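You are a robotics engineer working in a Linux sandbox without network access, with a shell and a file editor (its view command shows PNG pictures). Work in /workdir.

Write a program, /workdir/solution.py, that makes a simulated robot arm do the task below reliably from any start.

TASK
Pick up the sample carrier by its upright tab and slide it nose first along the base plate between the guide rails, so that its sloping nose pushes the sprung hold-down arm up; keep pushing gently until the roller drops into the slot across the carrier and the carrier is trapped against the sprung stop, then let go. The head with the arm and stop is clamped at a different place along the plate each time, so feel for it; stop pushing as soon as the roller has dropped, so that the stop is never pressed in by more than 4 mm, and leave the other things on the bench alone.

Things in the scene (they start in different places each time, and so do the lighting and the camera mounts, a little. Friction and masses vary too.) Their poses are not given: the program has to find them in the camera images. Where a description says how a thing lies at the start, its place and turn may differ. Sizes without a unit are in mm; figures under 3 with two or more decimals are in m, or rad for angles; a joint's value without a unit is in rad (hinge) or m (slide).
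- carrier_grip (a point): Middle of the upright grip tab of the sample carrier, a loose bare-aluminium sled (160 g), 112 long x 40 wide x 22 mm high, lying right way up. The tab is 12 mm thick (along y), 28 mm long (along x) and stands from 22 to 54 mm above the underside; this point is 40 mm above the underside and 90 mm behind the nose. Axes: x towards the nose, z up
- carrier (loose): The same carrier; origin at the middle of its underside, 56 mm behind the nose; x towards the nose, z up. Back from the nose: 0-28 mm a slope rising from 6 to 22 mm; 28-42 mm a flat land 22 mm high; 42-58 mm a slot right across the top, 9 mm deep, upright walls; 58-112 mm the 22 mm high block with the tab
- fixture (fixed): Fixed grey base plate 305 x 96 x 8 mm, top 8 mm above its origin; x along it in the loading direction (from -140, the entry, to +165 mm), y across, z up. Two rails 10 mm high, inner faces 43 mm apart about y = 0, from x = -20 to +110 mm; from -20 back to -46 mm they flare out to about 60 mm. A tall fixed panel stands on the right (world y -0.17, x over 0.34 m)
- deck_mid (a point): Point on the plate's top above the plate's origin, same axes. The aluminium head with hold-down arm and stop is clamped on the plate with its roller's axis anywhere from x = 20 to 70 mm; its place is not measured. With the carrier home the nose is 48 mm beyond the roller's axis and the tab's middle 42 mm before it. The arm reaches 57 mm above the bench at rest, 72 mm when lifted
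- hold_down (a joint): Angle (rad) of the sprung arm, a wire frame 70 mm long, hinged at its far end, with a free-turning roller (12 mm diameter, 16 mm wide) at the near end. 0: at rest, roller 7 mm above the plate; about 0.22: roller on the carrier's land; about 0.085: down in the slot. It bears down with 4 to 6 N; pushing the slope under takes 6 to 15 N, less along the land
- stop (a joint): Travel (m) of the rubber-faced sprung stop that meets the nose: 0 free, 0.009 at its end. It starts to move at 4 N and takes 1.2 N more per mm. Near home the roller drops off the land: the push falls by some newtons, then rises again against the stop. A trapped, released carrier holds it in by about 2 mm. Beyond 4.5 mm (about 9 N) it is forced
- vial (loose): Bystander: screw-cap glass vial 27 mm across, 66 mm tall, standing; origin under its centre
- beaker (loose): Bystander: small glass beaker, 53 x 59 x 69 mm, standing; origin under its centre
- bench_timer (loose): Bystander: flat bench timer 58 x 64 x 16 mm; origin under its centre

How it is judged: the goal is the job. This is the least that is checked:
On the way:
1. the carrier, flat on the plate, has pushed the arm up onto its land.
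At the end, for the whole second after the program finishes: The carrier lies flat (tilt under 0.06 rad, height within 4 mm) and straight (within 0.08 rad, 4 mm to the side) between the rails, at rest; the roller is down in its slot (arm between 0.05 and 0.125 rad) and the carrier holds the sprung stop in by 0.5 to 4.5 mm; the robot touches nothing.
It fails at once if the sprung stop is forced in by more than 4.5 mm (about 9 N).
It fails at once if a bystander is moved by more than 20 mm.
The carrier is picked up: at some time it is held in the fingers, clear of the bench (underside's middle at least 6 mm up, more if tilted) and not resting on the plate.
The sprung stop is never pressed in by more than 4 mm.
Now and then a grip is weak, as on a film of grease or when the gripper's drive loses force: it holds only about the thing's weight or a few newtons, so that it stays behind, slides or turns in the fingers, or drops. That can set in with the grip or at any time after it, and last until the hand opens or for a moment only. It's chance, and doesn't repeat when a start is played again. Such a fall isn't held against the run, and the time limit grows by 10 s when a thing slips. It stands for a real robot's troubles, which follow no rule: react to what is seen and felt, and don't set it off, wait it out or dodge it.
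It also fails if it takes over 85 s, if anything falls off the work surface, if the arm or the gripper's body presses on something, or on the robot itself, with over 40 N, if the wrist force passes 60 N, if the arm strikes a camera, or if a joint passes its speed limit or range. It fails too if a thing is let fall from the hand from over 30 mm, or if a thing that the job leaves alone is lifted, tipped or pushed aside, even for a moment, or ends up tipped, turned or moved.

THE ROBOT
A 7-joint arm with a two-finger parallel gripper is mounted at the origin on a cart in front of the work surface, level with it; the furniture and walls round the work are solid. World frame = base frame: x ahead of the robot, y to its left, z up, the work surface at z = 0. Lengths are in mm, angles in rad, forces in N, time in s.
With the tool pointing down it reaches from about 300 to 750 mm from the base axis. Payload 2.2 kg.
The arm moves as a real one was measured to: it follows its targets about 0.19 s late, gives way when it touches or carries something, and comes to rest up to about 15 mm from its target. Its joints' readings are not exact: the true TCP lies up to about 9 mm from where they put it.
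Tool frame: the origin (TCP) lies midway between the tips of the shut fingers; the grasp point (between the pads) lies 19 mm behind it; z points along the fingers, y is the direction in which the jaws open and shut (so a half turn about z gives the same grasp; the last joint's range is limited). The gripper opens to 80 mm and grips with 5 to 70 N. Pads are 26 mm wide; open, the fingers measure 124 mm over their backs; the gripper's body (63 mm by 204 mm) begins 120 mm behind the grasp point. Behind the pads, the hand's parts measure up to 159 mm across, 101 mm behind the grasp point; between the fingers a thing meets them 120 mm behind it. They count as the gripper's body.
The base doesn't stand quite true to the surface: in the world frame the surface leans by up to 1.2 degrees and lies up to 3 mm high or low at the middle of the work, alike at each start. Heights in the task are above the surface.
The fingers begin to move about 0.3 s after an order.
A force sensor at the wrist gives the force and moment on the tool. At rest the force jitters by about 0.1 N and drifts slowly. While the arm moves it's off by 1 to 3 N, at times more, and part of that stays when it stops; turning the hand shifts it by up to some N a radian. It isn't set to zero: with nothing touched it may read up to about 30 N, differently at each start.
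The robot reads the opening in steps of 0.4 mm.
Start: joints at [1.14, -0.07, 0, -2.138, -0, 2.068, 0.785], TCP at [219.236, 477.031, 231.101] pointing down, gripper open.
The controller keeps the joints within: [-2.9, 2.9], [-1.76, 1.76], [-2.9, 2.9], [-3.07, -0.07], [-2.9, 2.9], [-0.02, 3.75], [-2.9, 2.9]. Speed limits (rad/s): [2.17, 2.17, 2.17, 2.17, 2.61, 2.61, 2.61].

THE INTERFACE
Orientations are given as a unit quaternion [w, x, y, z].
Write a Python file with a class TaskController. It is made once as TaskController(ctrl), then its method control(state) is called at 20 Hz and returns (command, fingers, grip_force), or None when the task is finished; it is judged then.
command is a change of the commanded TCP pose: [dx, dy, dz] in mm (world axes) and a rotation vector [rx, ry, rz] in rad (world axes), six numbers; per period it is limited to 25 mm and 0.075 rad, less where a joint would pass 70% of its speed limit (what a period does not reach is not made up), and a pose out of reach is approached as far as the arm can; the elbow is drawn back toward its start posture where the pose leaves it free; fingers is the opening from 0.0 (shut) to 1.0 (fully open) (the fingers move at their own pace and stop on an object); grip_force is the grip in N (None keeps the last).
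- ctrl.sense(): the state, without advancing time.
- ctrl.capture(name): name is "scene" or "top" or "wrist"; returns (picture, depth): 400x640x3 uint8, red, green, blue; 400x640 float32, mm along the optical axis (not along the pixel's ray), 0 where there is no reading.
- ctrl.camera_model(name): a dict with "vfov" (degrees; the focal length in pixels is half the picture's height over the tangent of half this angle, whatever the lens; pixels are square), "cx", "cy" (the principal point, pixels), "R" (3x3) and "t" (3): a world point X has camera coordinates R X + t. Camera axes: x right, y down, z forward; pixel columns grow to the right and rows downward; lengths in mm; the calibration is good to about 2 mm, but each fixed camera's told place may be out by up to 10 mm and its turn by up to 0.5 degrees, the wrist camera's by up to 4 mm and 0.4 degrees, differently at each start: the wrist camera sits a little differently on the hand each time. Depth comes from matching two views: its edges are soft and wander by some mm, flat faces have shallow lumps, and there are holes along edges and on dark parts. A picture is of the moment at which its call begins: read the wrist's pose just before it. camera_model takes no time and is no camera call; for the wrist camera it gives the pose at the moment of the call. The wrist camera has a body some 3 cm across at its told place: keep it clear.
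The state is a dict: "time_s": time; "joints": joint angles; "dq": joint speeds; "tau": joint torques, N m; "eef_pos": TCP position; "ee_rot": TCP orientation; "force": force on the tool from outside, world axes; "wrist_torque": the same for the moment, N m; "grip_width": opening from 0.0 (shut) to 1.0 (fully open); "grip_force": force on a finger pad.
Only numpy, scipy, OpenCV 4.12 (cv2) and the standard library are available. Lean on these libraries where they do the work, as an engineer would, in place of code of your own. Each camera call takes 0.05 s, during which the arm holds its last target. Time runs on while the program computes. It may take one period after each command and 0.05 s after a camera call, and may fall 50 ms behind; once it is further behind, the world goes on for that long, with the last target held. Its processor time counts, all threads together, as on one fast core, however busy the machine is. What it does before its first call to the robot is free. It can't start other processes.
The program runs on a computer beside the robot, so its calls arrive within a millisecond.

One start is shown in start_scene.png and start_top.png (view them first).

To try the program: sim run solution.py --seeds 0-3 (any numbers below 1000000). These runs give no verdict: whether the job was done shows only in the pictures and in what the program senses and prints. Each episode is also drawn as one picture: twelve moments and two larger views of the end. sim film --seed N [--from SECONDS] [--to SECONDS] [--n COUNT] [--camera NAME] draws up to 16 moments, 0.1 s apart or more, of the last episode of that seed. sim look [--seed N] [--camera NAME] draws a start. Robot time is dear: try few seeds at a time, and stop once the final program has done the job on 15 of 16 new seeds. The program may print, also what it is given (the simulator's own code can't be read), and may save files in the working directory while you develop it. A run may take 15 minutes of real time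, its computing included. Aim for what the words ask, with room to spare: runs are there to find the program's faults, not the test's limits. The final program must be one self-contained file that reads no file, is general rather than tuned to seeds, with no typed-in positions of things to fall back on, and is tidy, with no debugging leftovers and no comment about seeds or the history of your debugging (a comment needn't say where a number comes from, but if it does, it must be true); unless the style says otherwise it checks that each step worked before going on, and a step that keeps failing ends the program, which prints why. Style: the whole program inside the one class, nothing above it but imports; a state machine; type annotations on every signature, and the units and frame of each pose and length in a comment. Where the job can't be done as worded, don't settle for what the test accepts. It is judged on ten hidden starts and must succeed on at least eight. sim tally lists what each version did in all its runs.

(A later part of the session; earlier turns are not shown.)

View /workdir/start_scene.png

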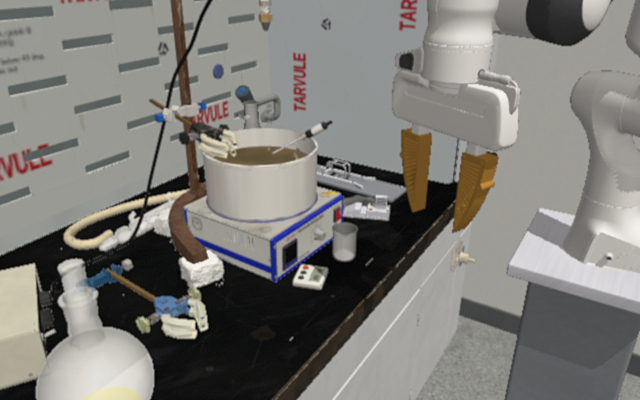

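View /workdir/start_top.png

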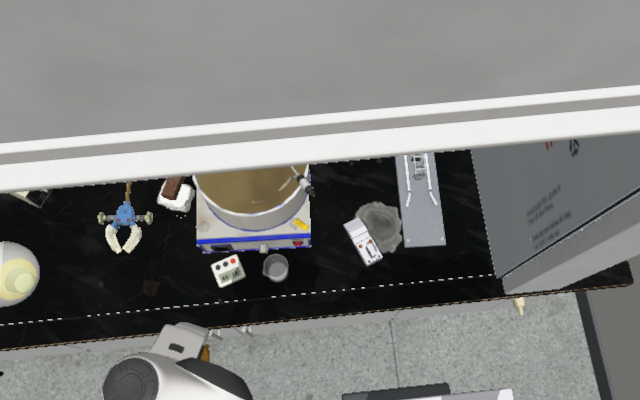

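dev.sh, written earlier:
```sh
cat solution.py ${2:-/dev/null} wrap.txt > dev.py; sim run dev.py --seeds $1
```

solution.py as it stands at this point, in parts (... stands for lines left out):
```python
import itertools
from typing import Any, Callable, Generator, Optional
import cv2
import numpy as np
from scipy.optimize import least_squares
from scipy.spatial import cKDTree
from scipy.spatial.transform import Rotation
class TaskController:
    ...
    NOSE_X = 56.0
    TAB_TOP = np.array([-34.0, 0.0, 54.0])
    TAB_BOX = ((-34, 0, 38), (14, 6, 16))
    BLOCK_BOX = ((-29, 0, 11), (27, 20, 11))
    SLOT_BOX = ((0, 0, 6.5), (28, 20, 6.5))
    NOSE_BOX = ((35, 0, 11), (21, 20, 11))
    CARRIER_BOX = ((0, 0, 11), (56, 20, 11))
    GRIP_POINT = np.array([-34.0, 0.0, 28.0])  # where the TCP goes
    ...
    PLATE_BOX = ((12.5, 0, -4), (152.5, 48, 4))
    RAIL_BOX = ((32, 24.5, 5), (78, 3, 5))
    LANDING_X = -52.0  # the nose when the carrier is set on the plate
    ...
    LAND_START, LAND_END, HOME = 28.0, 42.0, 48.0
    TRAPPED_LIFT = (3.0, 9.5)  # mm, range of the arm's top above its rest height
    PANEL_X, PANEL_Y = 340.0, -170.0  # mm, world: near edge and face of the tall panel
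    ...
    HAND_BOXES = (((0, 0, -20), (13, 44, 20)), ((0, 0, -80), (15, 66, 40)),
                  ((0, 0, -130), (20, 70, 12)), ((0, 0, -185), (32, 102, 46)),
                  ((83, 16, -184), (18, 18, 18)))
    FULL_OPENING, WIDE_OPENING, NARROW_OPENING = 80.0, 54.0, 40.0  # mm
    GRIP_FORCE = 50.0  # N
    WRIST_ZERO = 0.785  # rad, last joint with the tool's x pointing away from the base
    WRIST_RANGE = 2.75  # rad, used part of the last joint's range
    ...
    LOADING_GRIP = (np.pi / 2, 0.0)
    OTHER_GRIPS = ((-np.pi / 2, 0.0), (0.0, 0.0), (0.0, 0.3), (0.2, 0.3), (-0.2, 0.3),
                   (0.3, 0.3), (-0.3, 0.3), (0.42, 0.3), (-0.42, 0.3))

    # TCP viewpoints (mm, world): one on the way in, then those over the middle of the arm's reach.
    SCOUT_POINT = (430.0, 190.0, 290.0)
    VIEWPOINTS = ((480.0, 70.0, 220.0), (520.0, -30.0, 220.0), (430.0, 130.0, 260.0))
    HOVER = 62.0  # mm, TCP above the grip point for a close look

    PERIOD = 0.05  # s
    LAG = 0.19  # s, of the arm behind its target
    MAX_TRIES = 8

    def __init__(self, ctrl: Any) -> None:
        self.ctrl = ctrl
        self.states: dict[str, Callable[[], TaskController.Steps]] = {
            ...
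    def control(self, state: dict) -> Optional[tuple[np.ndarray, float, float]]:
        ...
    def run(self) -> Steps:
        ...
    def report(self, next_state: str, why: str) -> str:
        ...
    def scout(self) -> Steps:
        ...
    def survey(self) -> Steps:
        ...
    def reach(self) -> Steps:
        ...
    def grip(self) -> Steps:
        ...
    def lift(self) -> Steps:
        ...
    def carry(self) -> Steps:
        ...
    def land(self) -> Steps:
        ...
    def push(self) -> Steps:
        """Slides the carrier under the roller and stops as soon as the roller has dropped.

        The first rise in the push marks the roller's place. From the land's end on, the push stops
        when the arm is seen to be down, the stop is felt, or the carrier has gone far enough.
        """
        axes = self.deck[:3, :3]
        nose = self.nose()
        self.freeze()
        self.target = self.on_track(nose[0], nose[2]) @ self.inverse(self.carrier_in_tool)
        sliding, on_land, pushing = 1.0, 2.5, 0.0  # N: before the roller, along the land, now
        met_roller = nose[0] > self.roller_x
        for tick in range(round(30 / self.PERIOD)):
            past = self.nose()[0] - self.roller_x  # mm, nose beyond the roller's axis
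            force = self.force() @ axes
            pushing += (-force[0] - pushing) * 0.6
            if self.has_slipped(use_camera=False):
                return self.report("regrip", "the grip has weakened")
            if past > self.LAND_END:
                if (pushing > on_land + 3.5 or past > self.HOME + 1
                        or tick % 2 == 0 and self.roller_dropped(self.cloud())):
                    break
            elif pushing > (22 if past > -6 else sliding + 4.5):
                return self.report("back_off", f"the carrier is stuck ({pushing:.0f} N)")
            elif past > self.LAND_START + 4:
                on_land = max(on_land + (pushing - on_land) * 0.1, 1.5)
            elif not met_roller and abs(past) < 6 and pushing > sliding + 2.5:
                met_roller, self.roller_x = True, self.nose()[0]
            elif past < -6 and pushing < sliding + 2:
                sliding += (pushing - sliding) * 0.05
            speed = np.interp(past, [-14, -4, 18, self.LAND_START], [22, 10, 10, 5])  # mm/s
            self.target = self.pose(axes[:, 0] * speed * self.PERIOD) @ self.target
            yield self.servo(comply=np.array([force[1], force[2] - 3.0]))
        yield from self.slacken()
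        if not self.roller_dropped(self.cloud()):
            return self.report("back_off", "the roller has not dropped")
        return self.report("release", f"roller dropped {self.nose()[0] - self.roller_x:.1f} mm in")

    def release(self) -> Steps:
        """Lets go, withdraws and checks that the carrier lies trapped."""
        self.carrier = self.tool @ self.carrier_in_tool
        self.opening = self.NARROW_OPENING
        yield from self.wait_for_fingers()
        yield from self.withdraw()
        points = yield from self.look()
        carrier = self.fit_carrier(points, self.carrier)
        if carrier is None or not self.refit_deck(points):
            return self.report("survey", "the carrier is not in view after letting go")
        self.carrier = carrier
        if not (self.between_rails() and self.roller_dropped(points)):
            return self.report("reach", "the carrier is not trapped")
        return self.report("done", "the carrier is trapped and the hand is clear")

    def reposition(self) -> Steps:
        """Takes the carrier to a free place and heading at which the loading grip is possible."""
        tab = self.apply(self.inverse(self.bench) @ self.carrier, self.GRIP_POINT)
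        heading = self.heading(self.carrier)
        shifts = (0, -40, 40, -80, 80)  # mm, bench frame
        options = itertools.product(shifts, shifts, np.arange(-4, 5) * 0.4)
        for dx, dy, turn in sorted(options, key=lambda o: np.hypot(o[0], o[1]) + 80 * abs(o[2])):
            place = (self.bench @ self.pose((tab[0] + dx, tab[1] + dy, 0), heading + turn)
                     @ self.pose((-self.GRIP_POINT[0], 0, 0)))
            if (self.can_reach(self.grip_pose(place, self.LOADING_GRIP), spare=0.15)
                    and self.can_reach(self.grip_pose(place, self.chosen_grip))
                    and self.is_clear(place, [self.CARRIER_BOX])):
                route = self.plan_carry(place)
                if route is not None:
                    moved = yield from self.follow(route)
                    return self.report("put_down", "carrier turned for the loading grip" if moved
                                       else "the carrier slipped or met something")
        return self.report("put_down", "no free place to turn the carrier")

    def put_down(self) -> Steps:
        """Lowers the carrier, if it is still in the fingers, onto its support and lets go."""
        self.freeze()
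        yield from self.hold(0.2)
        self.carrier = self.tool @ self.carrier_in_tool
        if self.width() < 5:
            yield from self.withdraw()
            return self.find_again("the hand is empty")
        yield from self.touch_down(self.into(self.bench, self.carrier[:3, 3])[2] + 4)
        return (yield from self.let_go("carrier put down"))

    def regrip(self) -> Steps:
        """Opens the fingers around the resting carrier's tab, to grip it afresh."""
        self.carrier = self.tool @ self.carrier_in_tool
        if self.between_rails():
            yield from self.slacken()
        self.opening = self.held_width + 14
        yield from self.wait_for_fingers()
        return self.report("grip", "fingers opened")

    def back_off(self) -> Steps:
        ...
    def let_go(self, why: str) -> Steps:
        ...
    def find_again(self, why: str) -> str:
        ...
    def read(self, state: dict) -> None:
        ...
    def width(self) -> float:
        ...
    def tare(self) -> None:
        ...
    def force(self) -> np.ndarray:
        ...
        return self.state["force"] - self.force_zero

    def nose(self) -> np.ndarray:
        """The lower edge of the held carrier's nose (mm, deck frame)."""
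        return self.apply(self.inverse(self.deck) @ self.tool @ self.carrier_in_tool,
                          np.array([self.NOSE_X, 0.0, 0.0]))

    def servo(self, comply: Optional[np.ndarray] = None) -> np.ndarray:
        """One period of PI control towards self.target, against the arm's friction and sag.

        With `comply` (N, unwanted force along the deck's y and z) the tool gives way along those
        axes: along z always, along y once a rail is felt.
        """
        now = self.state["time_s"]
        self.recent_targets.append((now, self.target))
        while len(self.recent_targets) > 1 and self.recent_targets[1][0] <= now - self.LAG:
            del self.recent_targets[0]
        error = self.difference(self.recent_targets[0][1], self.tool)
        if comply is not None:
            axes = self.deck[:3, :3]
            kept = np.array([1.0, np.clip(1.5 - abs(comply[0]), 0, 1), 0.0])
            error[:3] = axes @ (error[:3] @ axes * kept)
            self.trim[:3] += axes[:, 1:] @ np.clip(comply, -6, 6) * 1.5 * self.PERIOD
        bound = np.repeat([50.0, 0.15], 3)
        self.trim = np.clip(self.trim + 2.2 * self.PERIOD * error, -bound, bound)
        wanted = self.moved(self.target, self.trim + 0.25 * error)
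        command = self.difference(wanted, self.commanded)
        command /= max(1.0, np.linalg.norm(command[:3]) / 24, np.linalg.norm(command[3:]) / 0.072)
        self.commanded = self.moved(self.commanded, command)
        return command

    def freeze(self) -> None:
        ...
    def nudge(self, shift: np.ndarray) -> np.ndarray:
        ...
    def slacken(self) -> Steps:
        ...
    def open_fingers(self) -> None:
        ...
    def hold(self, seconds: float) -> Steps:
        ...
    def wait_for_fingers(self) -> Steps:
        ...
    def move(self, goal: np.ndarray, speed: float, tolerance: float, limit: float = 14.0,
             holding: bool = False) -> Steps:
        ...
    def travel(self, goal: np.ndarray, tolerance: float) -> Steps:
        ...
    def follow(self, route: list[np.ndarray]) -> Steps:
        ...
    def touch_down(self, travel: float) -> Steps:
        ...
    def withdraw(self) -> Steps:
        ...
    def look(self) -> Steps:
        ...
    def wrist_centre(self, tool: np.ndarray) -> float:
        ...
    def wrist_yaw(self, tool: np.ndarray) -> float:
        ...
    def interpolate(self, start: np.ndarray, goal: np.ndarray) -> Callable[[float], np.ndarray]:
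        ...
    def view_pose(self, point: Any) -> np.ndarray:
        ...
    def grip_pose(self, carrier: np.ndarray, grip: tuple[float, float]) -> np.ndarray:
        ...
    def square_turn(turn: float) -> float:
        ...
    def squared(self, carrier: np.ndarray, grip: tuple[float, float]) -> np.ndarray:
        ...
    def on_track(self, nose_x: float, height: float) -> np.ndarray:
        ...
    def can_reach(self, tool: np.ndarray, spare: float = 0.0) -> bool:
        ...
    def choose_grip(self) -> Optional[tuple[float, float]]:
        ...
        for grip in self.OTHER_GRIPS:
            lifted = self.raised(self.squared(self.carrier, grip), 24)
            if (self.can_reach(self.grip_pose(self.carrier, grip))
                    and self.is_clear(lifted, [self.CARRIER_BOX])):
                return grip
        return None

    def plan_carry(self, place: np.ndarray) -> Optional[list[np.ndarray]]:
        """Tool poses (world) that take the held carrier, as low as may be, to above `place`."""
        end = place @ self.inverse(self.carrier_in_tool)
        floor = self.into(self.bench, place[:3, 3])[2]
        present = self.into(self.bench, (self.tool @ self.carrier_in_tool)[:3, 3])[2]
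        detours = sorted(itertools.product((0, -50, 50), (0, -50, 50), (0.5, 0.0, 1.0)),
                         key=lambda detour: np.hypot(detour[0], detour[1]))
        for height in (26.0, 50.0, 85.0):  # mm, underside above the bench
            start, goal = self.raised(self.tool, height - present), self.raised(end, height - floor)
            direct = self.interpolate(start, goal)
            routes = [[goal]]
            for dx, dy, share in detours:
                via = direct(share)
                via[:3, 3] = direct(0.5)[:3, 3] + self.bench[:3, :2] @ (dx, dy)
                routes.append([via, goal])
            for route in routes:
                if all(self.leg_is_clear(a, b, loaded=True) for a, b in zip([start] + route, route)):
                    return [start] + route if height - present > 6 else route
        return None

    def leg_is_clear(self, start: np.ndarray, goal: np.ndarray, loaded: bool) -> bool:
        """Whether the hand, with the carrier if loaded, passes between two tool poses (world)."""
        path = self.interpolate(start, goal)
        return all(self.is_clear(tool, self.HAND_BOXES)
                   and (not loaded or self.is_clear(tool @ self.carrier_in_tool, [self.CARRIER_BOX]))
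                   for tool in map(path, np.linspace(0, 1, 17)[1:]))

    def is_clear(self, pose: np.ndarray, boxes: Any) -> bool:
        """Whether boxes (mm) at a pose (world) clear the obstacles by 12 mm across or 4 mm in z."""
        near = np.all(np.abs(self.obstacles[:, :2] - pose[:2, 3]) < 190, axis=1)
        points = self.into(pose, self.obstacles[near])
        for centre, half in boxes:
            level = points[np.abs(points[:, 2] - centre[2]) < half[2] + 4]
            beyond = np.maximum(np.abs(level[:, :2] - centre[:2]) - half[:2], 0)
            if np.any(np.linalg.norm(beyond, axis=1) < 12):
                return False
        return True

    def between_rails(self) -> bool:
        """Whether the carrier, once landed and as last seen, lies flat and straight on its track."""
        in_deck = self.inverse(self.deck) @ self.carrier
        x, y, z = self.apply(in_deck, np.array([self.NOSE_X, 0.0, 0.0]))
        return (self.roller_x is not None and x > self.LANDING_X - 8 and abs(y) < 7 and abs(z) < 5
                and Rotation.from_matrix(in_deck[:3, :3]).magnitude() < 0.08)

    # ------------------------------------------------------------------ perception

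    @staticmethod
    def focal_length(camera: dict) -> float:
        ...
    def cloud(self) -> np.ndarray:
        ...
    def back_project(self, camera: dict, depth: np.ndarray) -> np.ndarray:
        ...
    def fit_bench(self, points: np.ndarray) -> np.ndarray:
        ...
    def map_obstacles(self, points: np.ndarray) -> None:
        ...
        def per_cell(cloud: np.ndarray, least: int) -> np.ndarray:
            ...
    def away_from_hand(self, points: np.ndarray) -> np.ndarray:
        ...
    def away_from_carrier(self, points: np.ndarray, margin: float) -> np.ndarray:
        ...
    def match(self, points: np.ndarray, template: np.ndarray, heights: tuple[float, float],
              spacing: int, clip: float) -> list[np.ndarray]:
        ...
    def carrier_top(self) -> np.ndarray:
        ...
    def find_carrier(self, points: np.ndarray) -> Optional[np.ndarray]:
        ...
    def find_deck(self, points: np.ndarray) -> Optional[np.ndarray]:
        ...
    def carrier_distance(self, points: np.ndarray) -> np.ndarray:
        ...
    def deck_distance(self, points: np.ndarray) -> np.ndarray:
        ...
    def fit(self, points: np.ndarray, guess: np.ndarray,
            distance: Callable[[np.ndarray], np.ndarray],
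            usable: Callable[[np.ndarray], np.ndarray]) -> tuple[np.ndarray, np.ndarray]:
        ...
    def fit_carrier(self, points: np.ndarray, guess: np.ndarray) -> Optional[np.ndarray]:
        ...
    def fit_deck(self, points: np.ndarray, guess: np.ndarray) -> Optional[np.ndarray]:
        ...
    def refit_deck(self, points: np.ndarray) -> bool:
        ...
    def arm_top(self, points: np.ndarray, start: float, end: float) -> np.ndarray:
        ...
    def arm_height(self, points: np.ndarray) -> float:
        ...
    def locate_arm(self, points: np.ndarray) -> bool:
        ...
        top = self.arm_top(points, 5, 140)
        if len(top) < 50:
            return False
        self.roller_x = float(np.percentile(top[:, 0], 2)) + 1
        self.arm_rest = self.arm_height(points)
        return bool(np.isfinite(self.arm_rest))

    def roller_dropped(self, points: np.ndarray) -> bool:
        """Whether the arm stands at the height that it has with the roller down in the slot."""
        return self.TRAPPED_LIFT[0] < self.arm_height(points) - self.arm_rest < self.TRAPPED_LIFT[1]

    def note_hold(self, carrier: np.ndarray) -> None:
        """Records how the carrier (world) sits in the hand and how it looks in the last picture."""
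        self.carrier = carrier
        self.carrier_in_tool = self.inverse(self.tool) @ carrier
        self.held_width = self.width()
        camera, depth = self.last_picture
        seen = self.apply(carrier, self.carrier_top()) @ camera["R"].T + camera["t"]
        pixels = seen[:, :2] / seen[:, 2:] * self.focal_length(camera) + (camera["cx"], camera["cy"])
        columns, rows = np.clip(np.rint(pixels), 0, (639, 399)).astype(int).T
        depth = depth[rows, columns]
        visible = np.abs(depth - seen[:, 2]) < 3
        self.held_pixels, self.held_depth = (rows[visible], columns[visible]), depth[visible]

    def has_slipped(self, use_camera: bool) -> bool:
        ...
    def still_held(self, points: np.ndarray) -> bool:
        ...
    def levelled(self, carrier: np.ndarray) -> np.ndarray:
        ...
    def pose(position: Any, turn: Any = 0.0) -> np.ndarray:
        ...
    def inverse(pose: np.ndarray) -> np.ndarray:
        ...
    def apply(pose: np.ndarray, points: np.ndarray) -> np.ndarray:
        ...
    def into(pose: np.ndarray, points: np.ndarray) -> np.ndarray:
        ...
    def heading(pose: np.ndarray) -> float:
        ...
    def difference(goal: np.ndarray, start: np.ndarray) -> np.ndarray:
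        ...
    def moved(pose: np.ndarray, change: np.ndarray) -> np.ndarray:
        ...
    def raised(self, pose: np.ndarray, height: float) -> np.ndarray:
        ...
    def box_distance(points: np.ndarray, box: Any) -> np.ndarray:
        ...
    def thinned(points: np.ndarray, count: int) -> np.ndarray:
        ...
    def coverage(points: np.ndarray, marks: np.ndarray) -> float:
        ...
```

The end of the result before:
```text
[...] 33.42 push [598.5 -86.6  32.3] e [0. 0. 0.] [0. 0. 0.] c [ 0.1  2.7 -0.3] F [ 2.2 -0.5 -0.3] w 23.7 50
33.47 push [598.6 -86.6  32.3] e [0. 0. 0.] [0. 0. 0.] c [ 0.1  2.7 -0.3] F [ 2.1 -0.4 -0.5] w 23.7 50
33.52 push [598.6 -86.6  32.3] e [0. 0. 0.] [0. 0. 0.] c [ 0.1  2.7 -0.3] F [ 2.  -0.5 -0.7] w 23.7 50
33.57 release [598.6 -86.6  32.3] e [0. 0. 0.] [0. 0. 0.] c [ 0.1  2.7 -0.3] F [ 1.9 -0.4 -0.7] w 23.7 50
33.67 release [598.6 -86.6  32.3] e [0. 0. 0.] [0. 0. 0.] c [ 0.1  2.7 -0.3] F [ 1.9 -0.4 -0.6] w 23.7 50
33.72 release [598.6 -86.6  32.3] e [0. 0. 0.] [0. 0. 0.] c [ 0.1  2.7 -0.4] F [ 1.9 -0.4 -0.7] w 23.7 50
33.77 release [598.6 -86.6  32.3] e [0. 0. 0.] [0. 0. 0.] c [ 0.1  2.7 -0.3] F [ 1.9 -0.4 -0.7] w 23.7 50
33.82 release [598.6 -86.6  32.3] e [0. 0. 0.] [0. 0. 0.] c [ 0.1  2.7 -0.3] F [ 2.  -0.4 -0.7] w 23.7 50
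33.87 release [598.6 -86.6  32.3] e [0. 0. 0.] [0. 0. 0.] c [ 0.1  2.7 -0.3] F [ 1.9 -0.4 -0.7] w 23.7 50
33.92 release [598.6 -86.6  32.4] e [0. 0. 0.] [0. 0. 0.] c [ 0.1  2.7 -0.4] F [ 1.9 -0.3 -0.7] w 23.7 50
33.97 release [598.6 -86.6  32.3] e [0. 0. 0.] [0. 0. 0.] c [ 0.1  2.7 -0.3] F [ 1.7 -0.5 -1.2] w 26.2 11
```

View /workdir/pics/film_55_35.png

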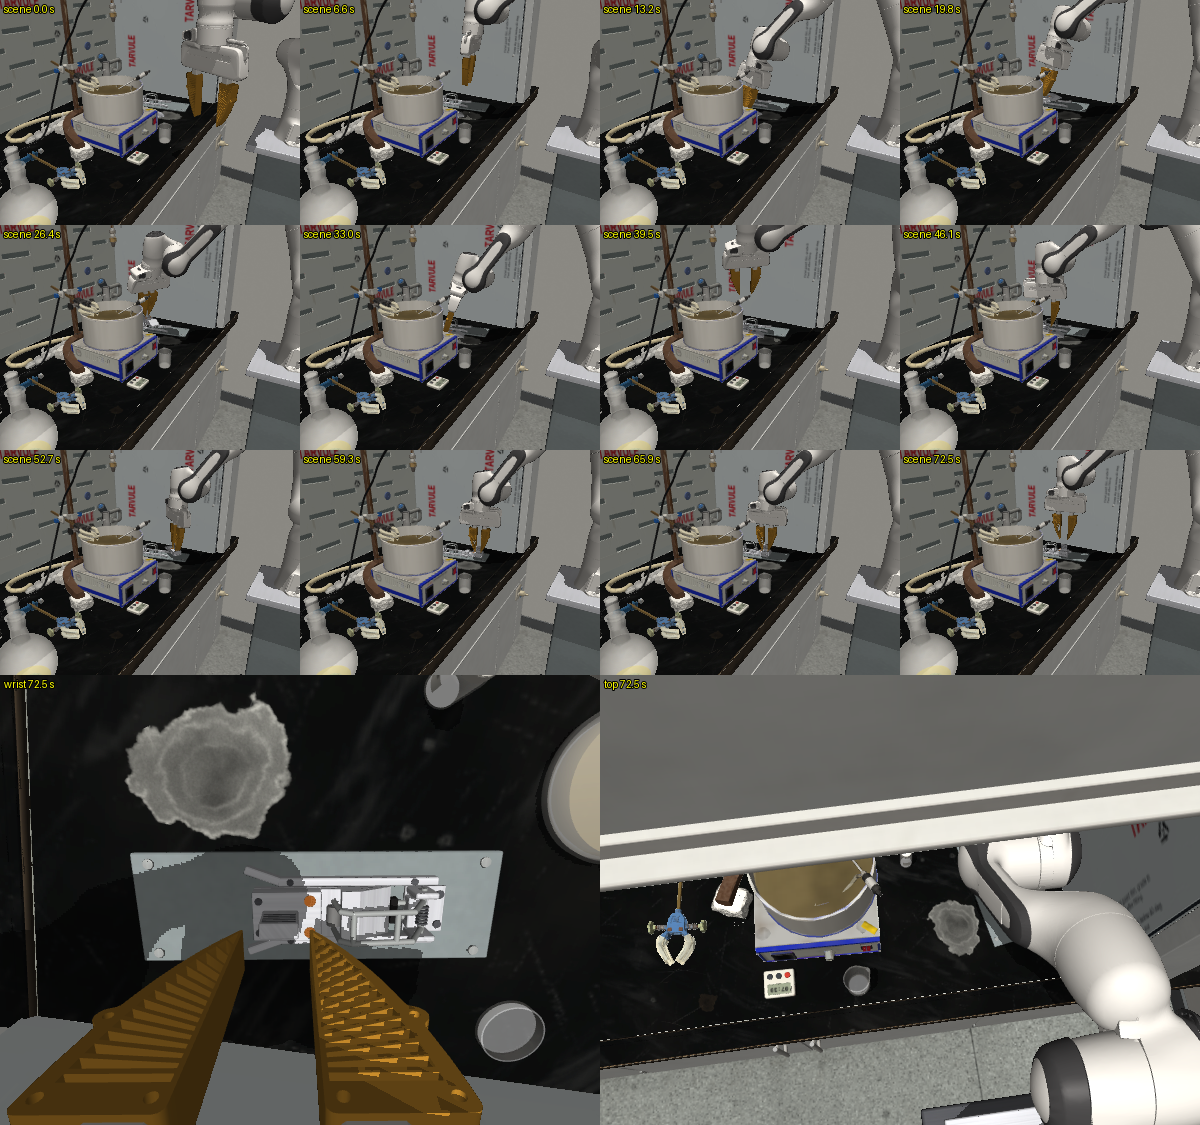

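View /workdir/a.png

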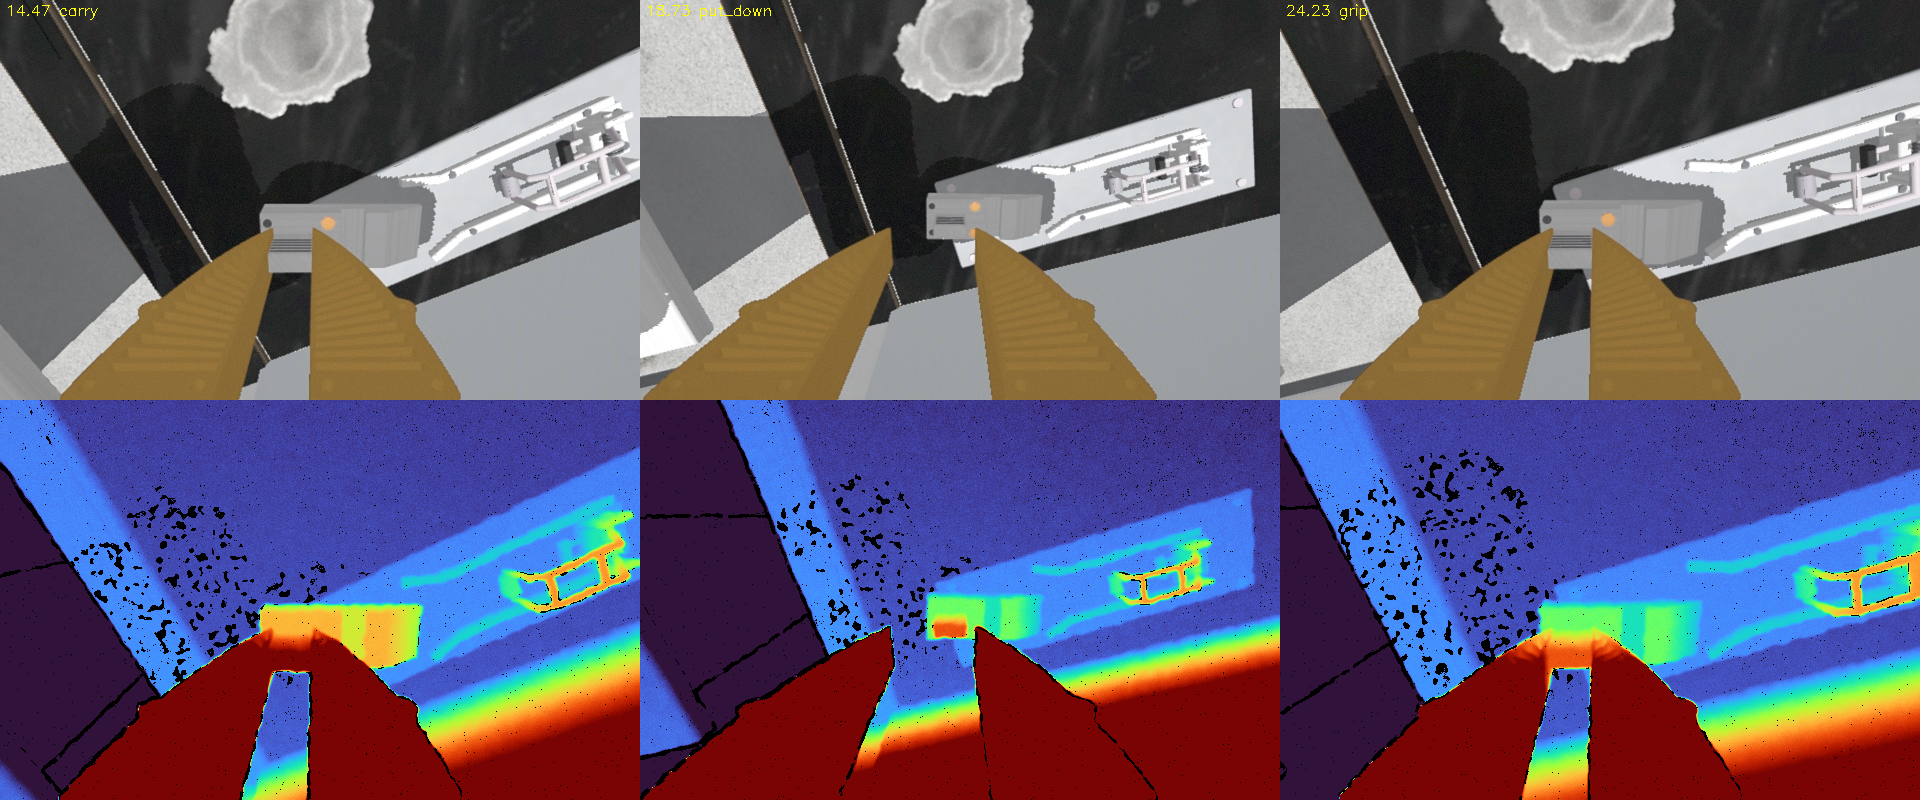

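```bash
cd /workdir; python3 - <<'E'
s=open('solution.py').read()
def rep(a,b):
    global s
    assert s.count(a)==1,a
    s=s.replace(a,b)
def between(a,b,new):
    global s
    i=s.index(a); j=s.index(b,i); s=s[:i]+new+s[j:]
between('''        tab = self.apply(self.inverse(self.bench)''','    def put_down(','''        route = self.plan_reposition()
        if route is None:
            return self.report("put_down", "no free place to turn the carrier")
        if not (yield from self.follow(route)):
            return self.report("put_down", "the carrier slipped or met something")
        return self.report("put_down", "carrier placed for the loading grip")

''')
between('    def plan_carry(','    def leg_is_clear(','''    def plan_carry(self, place: np.ndarray) -> Optional[list[np.ndarray]]:
        """Tool poses (world) that take the held carrier, as low as may be, to above `place`."""
        detours = sorted(itertools.product((0, -50, 50), (0, -50, 50), (0.5, 1.0, 0.0)),
                         key=lambda detour: np.hypot(detour[0], detour[1]))
        for height in self.CARRY_HEIGHTS:
            start = self.carrying(self.tool @ self.carrier_in_tool, height)
            goal = self.carrying(place, height)
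            direct = self.interpolate(start, goal)
            routes = [[goal]]
            for dx, dy, share in detours:  # mm aside from half way; share of the turn made by then
                via = direct(share)
                via[:3, 3] = direct(0.5)[:3, 3] + self.bench[:3, :2] @ (dx, dy)
                routes.append([via, goal])
            for route in routes:
                if all(self.leg_is_clear(a, b, loaded=True) for a, b in zip([start] + route, route)):
                    return [start] + route if start[2, 3] - self.tool[2, 3] > 6 else route
        return None

    def plan_reposition(self) -> Optional[list[np.ndarray]]:
        """Tool poses (world) that take the held carrier to above the nearest good place for it."""
        x, y, _ = self.apply(self.inverse(self.bench) @ self.carrier, self.GRIP_POINT)
        heading = self.heading(self.carrier)
        shifts = (0, -40, 40, -80, 80)  # mm, bench frame
        options = sorted(itertools.product(shifts, shifts, np.arange(-4, 5) * 0.3),
                         key=lambda option: np.hypot(option[0], option[1]) + 80 * abs(option[2]))
        for height, (dx, dy, turn) in itertools.product(self.CARRY_HEIGHTS, options):
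            place = (self.bench @ self.pose((x + dx, y + dy, 0), heading + turn)
                     @ self.pose((-self.GRIP_POINT[0], 0, 0)))
            start, goal = self.carrying(self.carrier, height), self.carrying(place, height)
            if (abs(self.wrist_yaw(goal) - self.wrist_yaw(start)) < np.pi
                    and self.can_reach(self.grip_pose(place, self.LOADING_GRIP), spare=0.15)
                    and self.can_reach(self.carrying(place, 0))
                    and self.is_clear(place, [self.CARRIER_BOX])
                    and self.leg_is_clear(start, goal, loaded=True)):
                return [start, goal] if start[2, 3] - self.tool[2, 3] > 6 else [goal]
        return None

    def carrying(self, carrier: np.ndarray, height: float) -> np.ndarray:
        """The tool pose (world) holding the carrier over a pose (world), `height` (mm) off the bench."""
        lift = height - self.into(self.bench, carrier[:3, 3])[2]
        return self.raised(carrier, lift) @ self.inverse(self.carrier_in_tool)

''')
rep('''    HOVER = 62.0  # mm, TCP above the grip point for a close look
''','''    HOVER = 62.0  # mm, TCP above the grip point for a close look
    CARRY_HEIGHTS = (26.0, 50.0, 85.0)  # mm, carrier above the bench; the lowest free one is used
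''')
rep('''        self.opening = self.held_width + 14
        yield from self.wait_for_fingers()
''','''        self.opening = self.held_width + 14
        yield from self.wait_for_fingers()
        if self.between_rails() and self.roller_dropped(self.cloud(), self.nose()[0]):
            return self.report("release", "the roller has dropped already")
''')
rep('''            past = self.nose()[0] - self.roller_x  # mm, nose beyond the roller's axis
''','''            nose_x = self.nose()[0]
            past = nose_x - self.roller_x  # mm, nose beyond the roller's axis
''')
rep("and self.roller_dropped(self.cloud())):","and self.roller_dropped(self.cloud(), nose_x)):")
rep("met_roller, self.roller_x = True, self.nose()[0]","met_roller, self.roller_x = True, nose_x")
rep("if not self.roller_dropped(self.cloud()):","if not self.roller_dropped(self.cloud(), self.nose()[0]):")
rep("self.between_rails() and self.roller_dropped(points)):","self.between_rails() and self.roller_dropped(points, self.nose(carrier)[0])):")
between('    def roller_dropped(','    def note_hold(','''    def roller_dropped(self, points: np.ndarray, nose_x: float) -> bool:
        """Whether the nose (mm, deck x) has brought the slot to the roller and the arm is down."""
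        low, high = self.TRAPPED_LIFT
        return (nose_x - self.roller_x > self.LAND_END - 3
                and low < self.arm_height(points) - self.arm_rest < high)

''')
between('    def nose(','    def servo(','''    def nose(self, carrier: Optional[np.ndarray] = None) -> np.ndarray:
        """The nose's lower edge (mm, deck frame) of a carrier (world), by default the held one."""
        if carrier is None:
            carrier = self.tool @ self.carrier_in_tool
        return self.into(self.deck, self.apply(carrier, np.array([self.NOSE_X, 0.0, 0.0])))

''')
rep('''        in_deck = self.inverse(self.deck) @ self.carrier
        x, y, z = self.apply(in_deck, np.array([self.NOSE_X, 0.0, 0.0]))
''','''        x, y, z = self.nose(self.carrier)
''')
rep("Rotation.from_matrix(in_deck[:3, :3]).magnitude() < 0.08","np.linalg.norm(self.difference(self.carrier, self.deck)[3:]) < 0.08")
open('solution.py','w').write(s)
s=open('inject.txt').read()
between("        cond,kind=","        if cond","""        cond,kind={'+6.8':(s.phase=='carry' and y<100,'drop'),'+7.4':(s.phase=='carry' and y<85,'drop'),'-12.1':(s.phase=='push' and past>42.5,'weak'),
                   '+2.2':(s.phase=='land' and s.nose()[2]<13,'drop')}.get(s.tag,(False,''))
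""")
rep("s.fired+0.25: return r[0],0.42","s.fired+0.9: return r[0],0.6")
open('inject.txt','w').write(s)
E
bash dev.sh 35,3,0,36,1 inject.txt
```

```text
seed 35: ran (54.52 s, 1.47 s of it while the program computed)
  peaks (forces smoothed over 0.04 s; joint_speed as a share of its limit): {'wrist_N': 5.61, 'joint_speed': 0.51}
  printed:
      2.7 s: surroundings recorded -> survey
      4.5 s: carrier and fixture found -> reach
     12.3 s: fingers around the tab -> grip
     13.3 s: tab gripped -> lift
     14.8 s: carrier lifted -> reposition
     16.9 s: carrier placed for the loading grip -> put_down
     22.3 s: carrier put down -> reach
     31.5 s: fingers around the tab -> grip
     32.3 s: tab gripped -> lift
     33.4 s: carrier lifted -> carry
     36.4 s: above the plate -> land
     39.2 s: carrier on the plate -> push
     49.6 s: roller dropped 47.4 mm in -> release
     52.7 s: the carrier is trapped and the hand is clear -> done
    tag -8.6
seed 3: ran (44.58 s, 1.18 s of it while the program computed)
  peaks (forces smoothed over 0.04 s; joint_speed as a share of its limit): {'wrist_N': 11.68, 'joint_speed': 0.59}
  printed:
      2.7 s: surroundings recorded -> survey
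      4.5 s: carrier and fixture found -> reach
     10.5 s: fingers around the tab -> grip
     11.4 s: tab gripped -> lift
     12.7 s: carrier lifted -> carry
    INJECT drop 13.7
     14.0 s: the carrier slipped or met something -> put_down
     18.3 s: carrier put down -> reach
     22.6 s: fingers around the tab -> grip
     23.5 s: tab gripped -> lift
     25.0 s: carrier lifted -> carry
     26.7 s: above the plate -> land
     29.2 s: carrier on the plate -> push
     39.7 s: roller dropped 47.3 mm in -> release
     42.8 s: the carrier is trapped and the hand is clear -> done
    tag +6.8
seed 0: ran (44.51 s, 1.01 s of it while the program computed)
  peaks (forces smoothed over 0.04 s; joint_speed as a share of its limit): {'wrist_N': 11.52, 'joint_speed': 0.47}
  printed:
      2.7 s: surroundings recorded -> survey
      4.5 s: carrier and fixture found -> reach
      8.8 s: fingers around the tab -> grip
      9.7 s: tab gripped -> lift
     10.7 s: carrier lifted -> carry
    INJECT drop 12.1
     12.5 s: the carrier slipped or met something -> put_down
     16.8 s: carrier put down -> reach
     21.3 s: fingers around the tab -> grip
     22.1 s: tab gripped -> lift
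     23.8 s: carrier lifted -> carry
     24.6 s: above the plate -> land
     27.6 s: carrier on the plate -> push
     39.7 s: roller dropped 47.4 mm in -> release
     42.8 s: the carrier is trapped and the hand is clear -> done
    tag +7.4
seed 36: ran (35.19 s, 0.94 s of it while the program computed)
  peaks (forces smoothed over 0.04 s; joint_speed as a share of its limit): {'wrist_N': 6.14, 'joint_speed': 0.45}
  printed:
      2.7 s: surroundings recorded -> survey
      4.5 s: carrier and fixture found -> reach
     10.4 s: fingers around the tab -> grip
     11.2 s: tab gripped -> lift
     12.7 s: carrier lifted -> carry
     16.4 s: above the plate -> land
     18.5 s: carrier on the plate -> push
    INJECT weak 29.5
     29.5 s: the grip has weakened -> regrip
     30.6 s: the roller has dropped already -> release
     33.4 s: the carrier is trapped and the hand is clear -> done
    tag -12.1
seed 1: ran (42.37 s, 1.17 s of it while the program computed)
  peaks (forces smoothed over 0.04 s; joint_speed as a share of its limit): {'wrist_N': 7.18, 'joint_speed': 0.54}
  printed:
      2.7 s: surroundings recorded -> survey
      4.5 s: carrier and fixture found -> reach
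     11.1 s: fingers around the tab -> grip
     11.9 s: tab gripped -> lift
     13.2 s: carrier lifted -> carry
     16.4 s: above the plate -> land
    INJECT drop 17.3
     17.7 s: the carrier slipped or met something -> put_down
     22.2 s: carrier put down -> reach
     26.0 s: fingers around the tab -> grip
     26.7 s: tab gripped -> push
     37.5 s: roller dropped 47.4 mm in -> release
     40.6 s: the carrier is trapped and the hand is clear -> done
    tag +2.2
seed 0 drawn, picture: /workdir/pics/film_60_0.png
seed 1 drawn, picture: /workdir/pics/film_60_1.png
seed 3 drawn, picture: /workdir/pics/film_60_3.png
seed 35 drawn, picture: /workdir/pics/film_60_35.png
seed 36 drawn, picture: /workdir/pics/film_60_36.png
5 run
```

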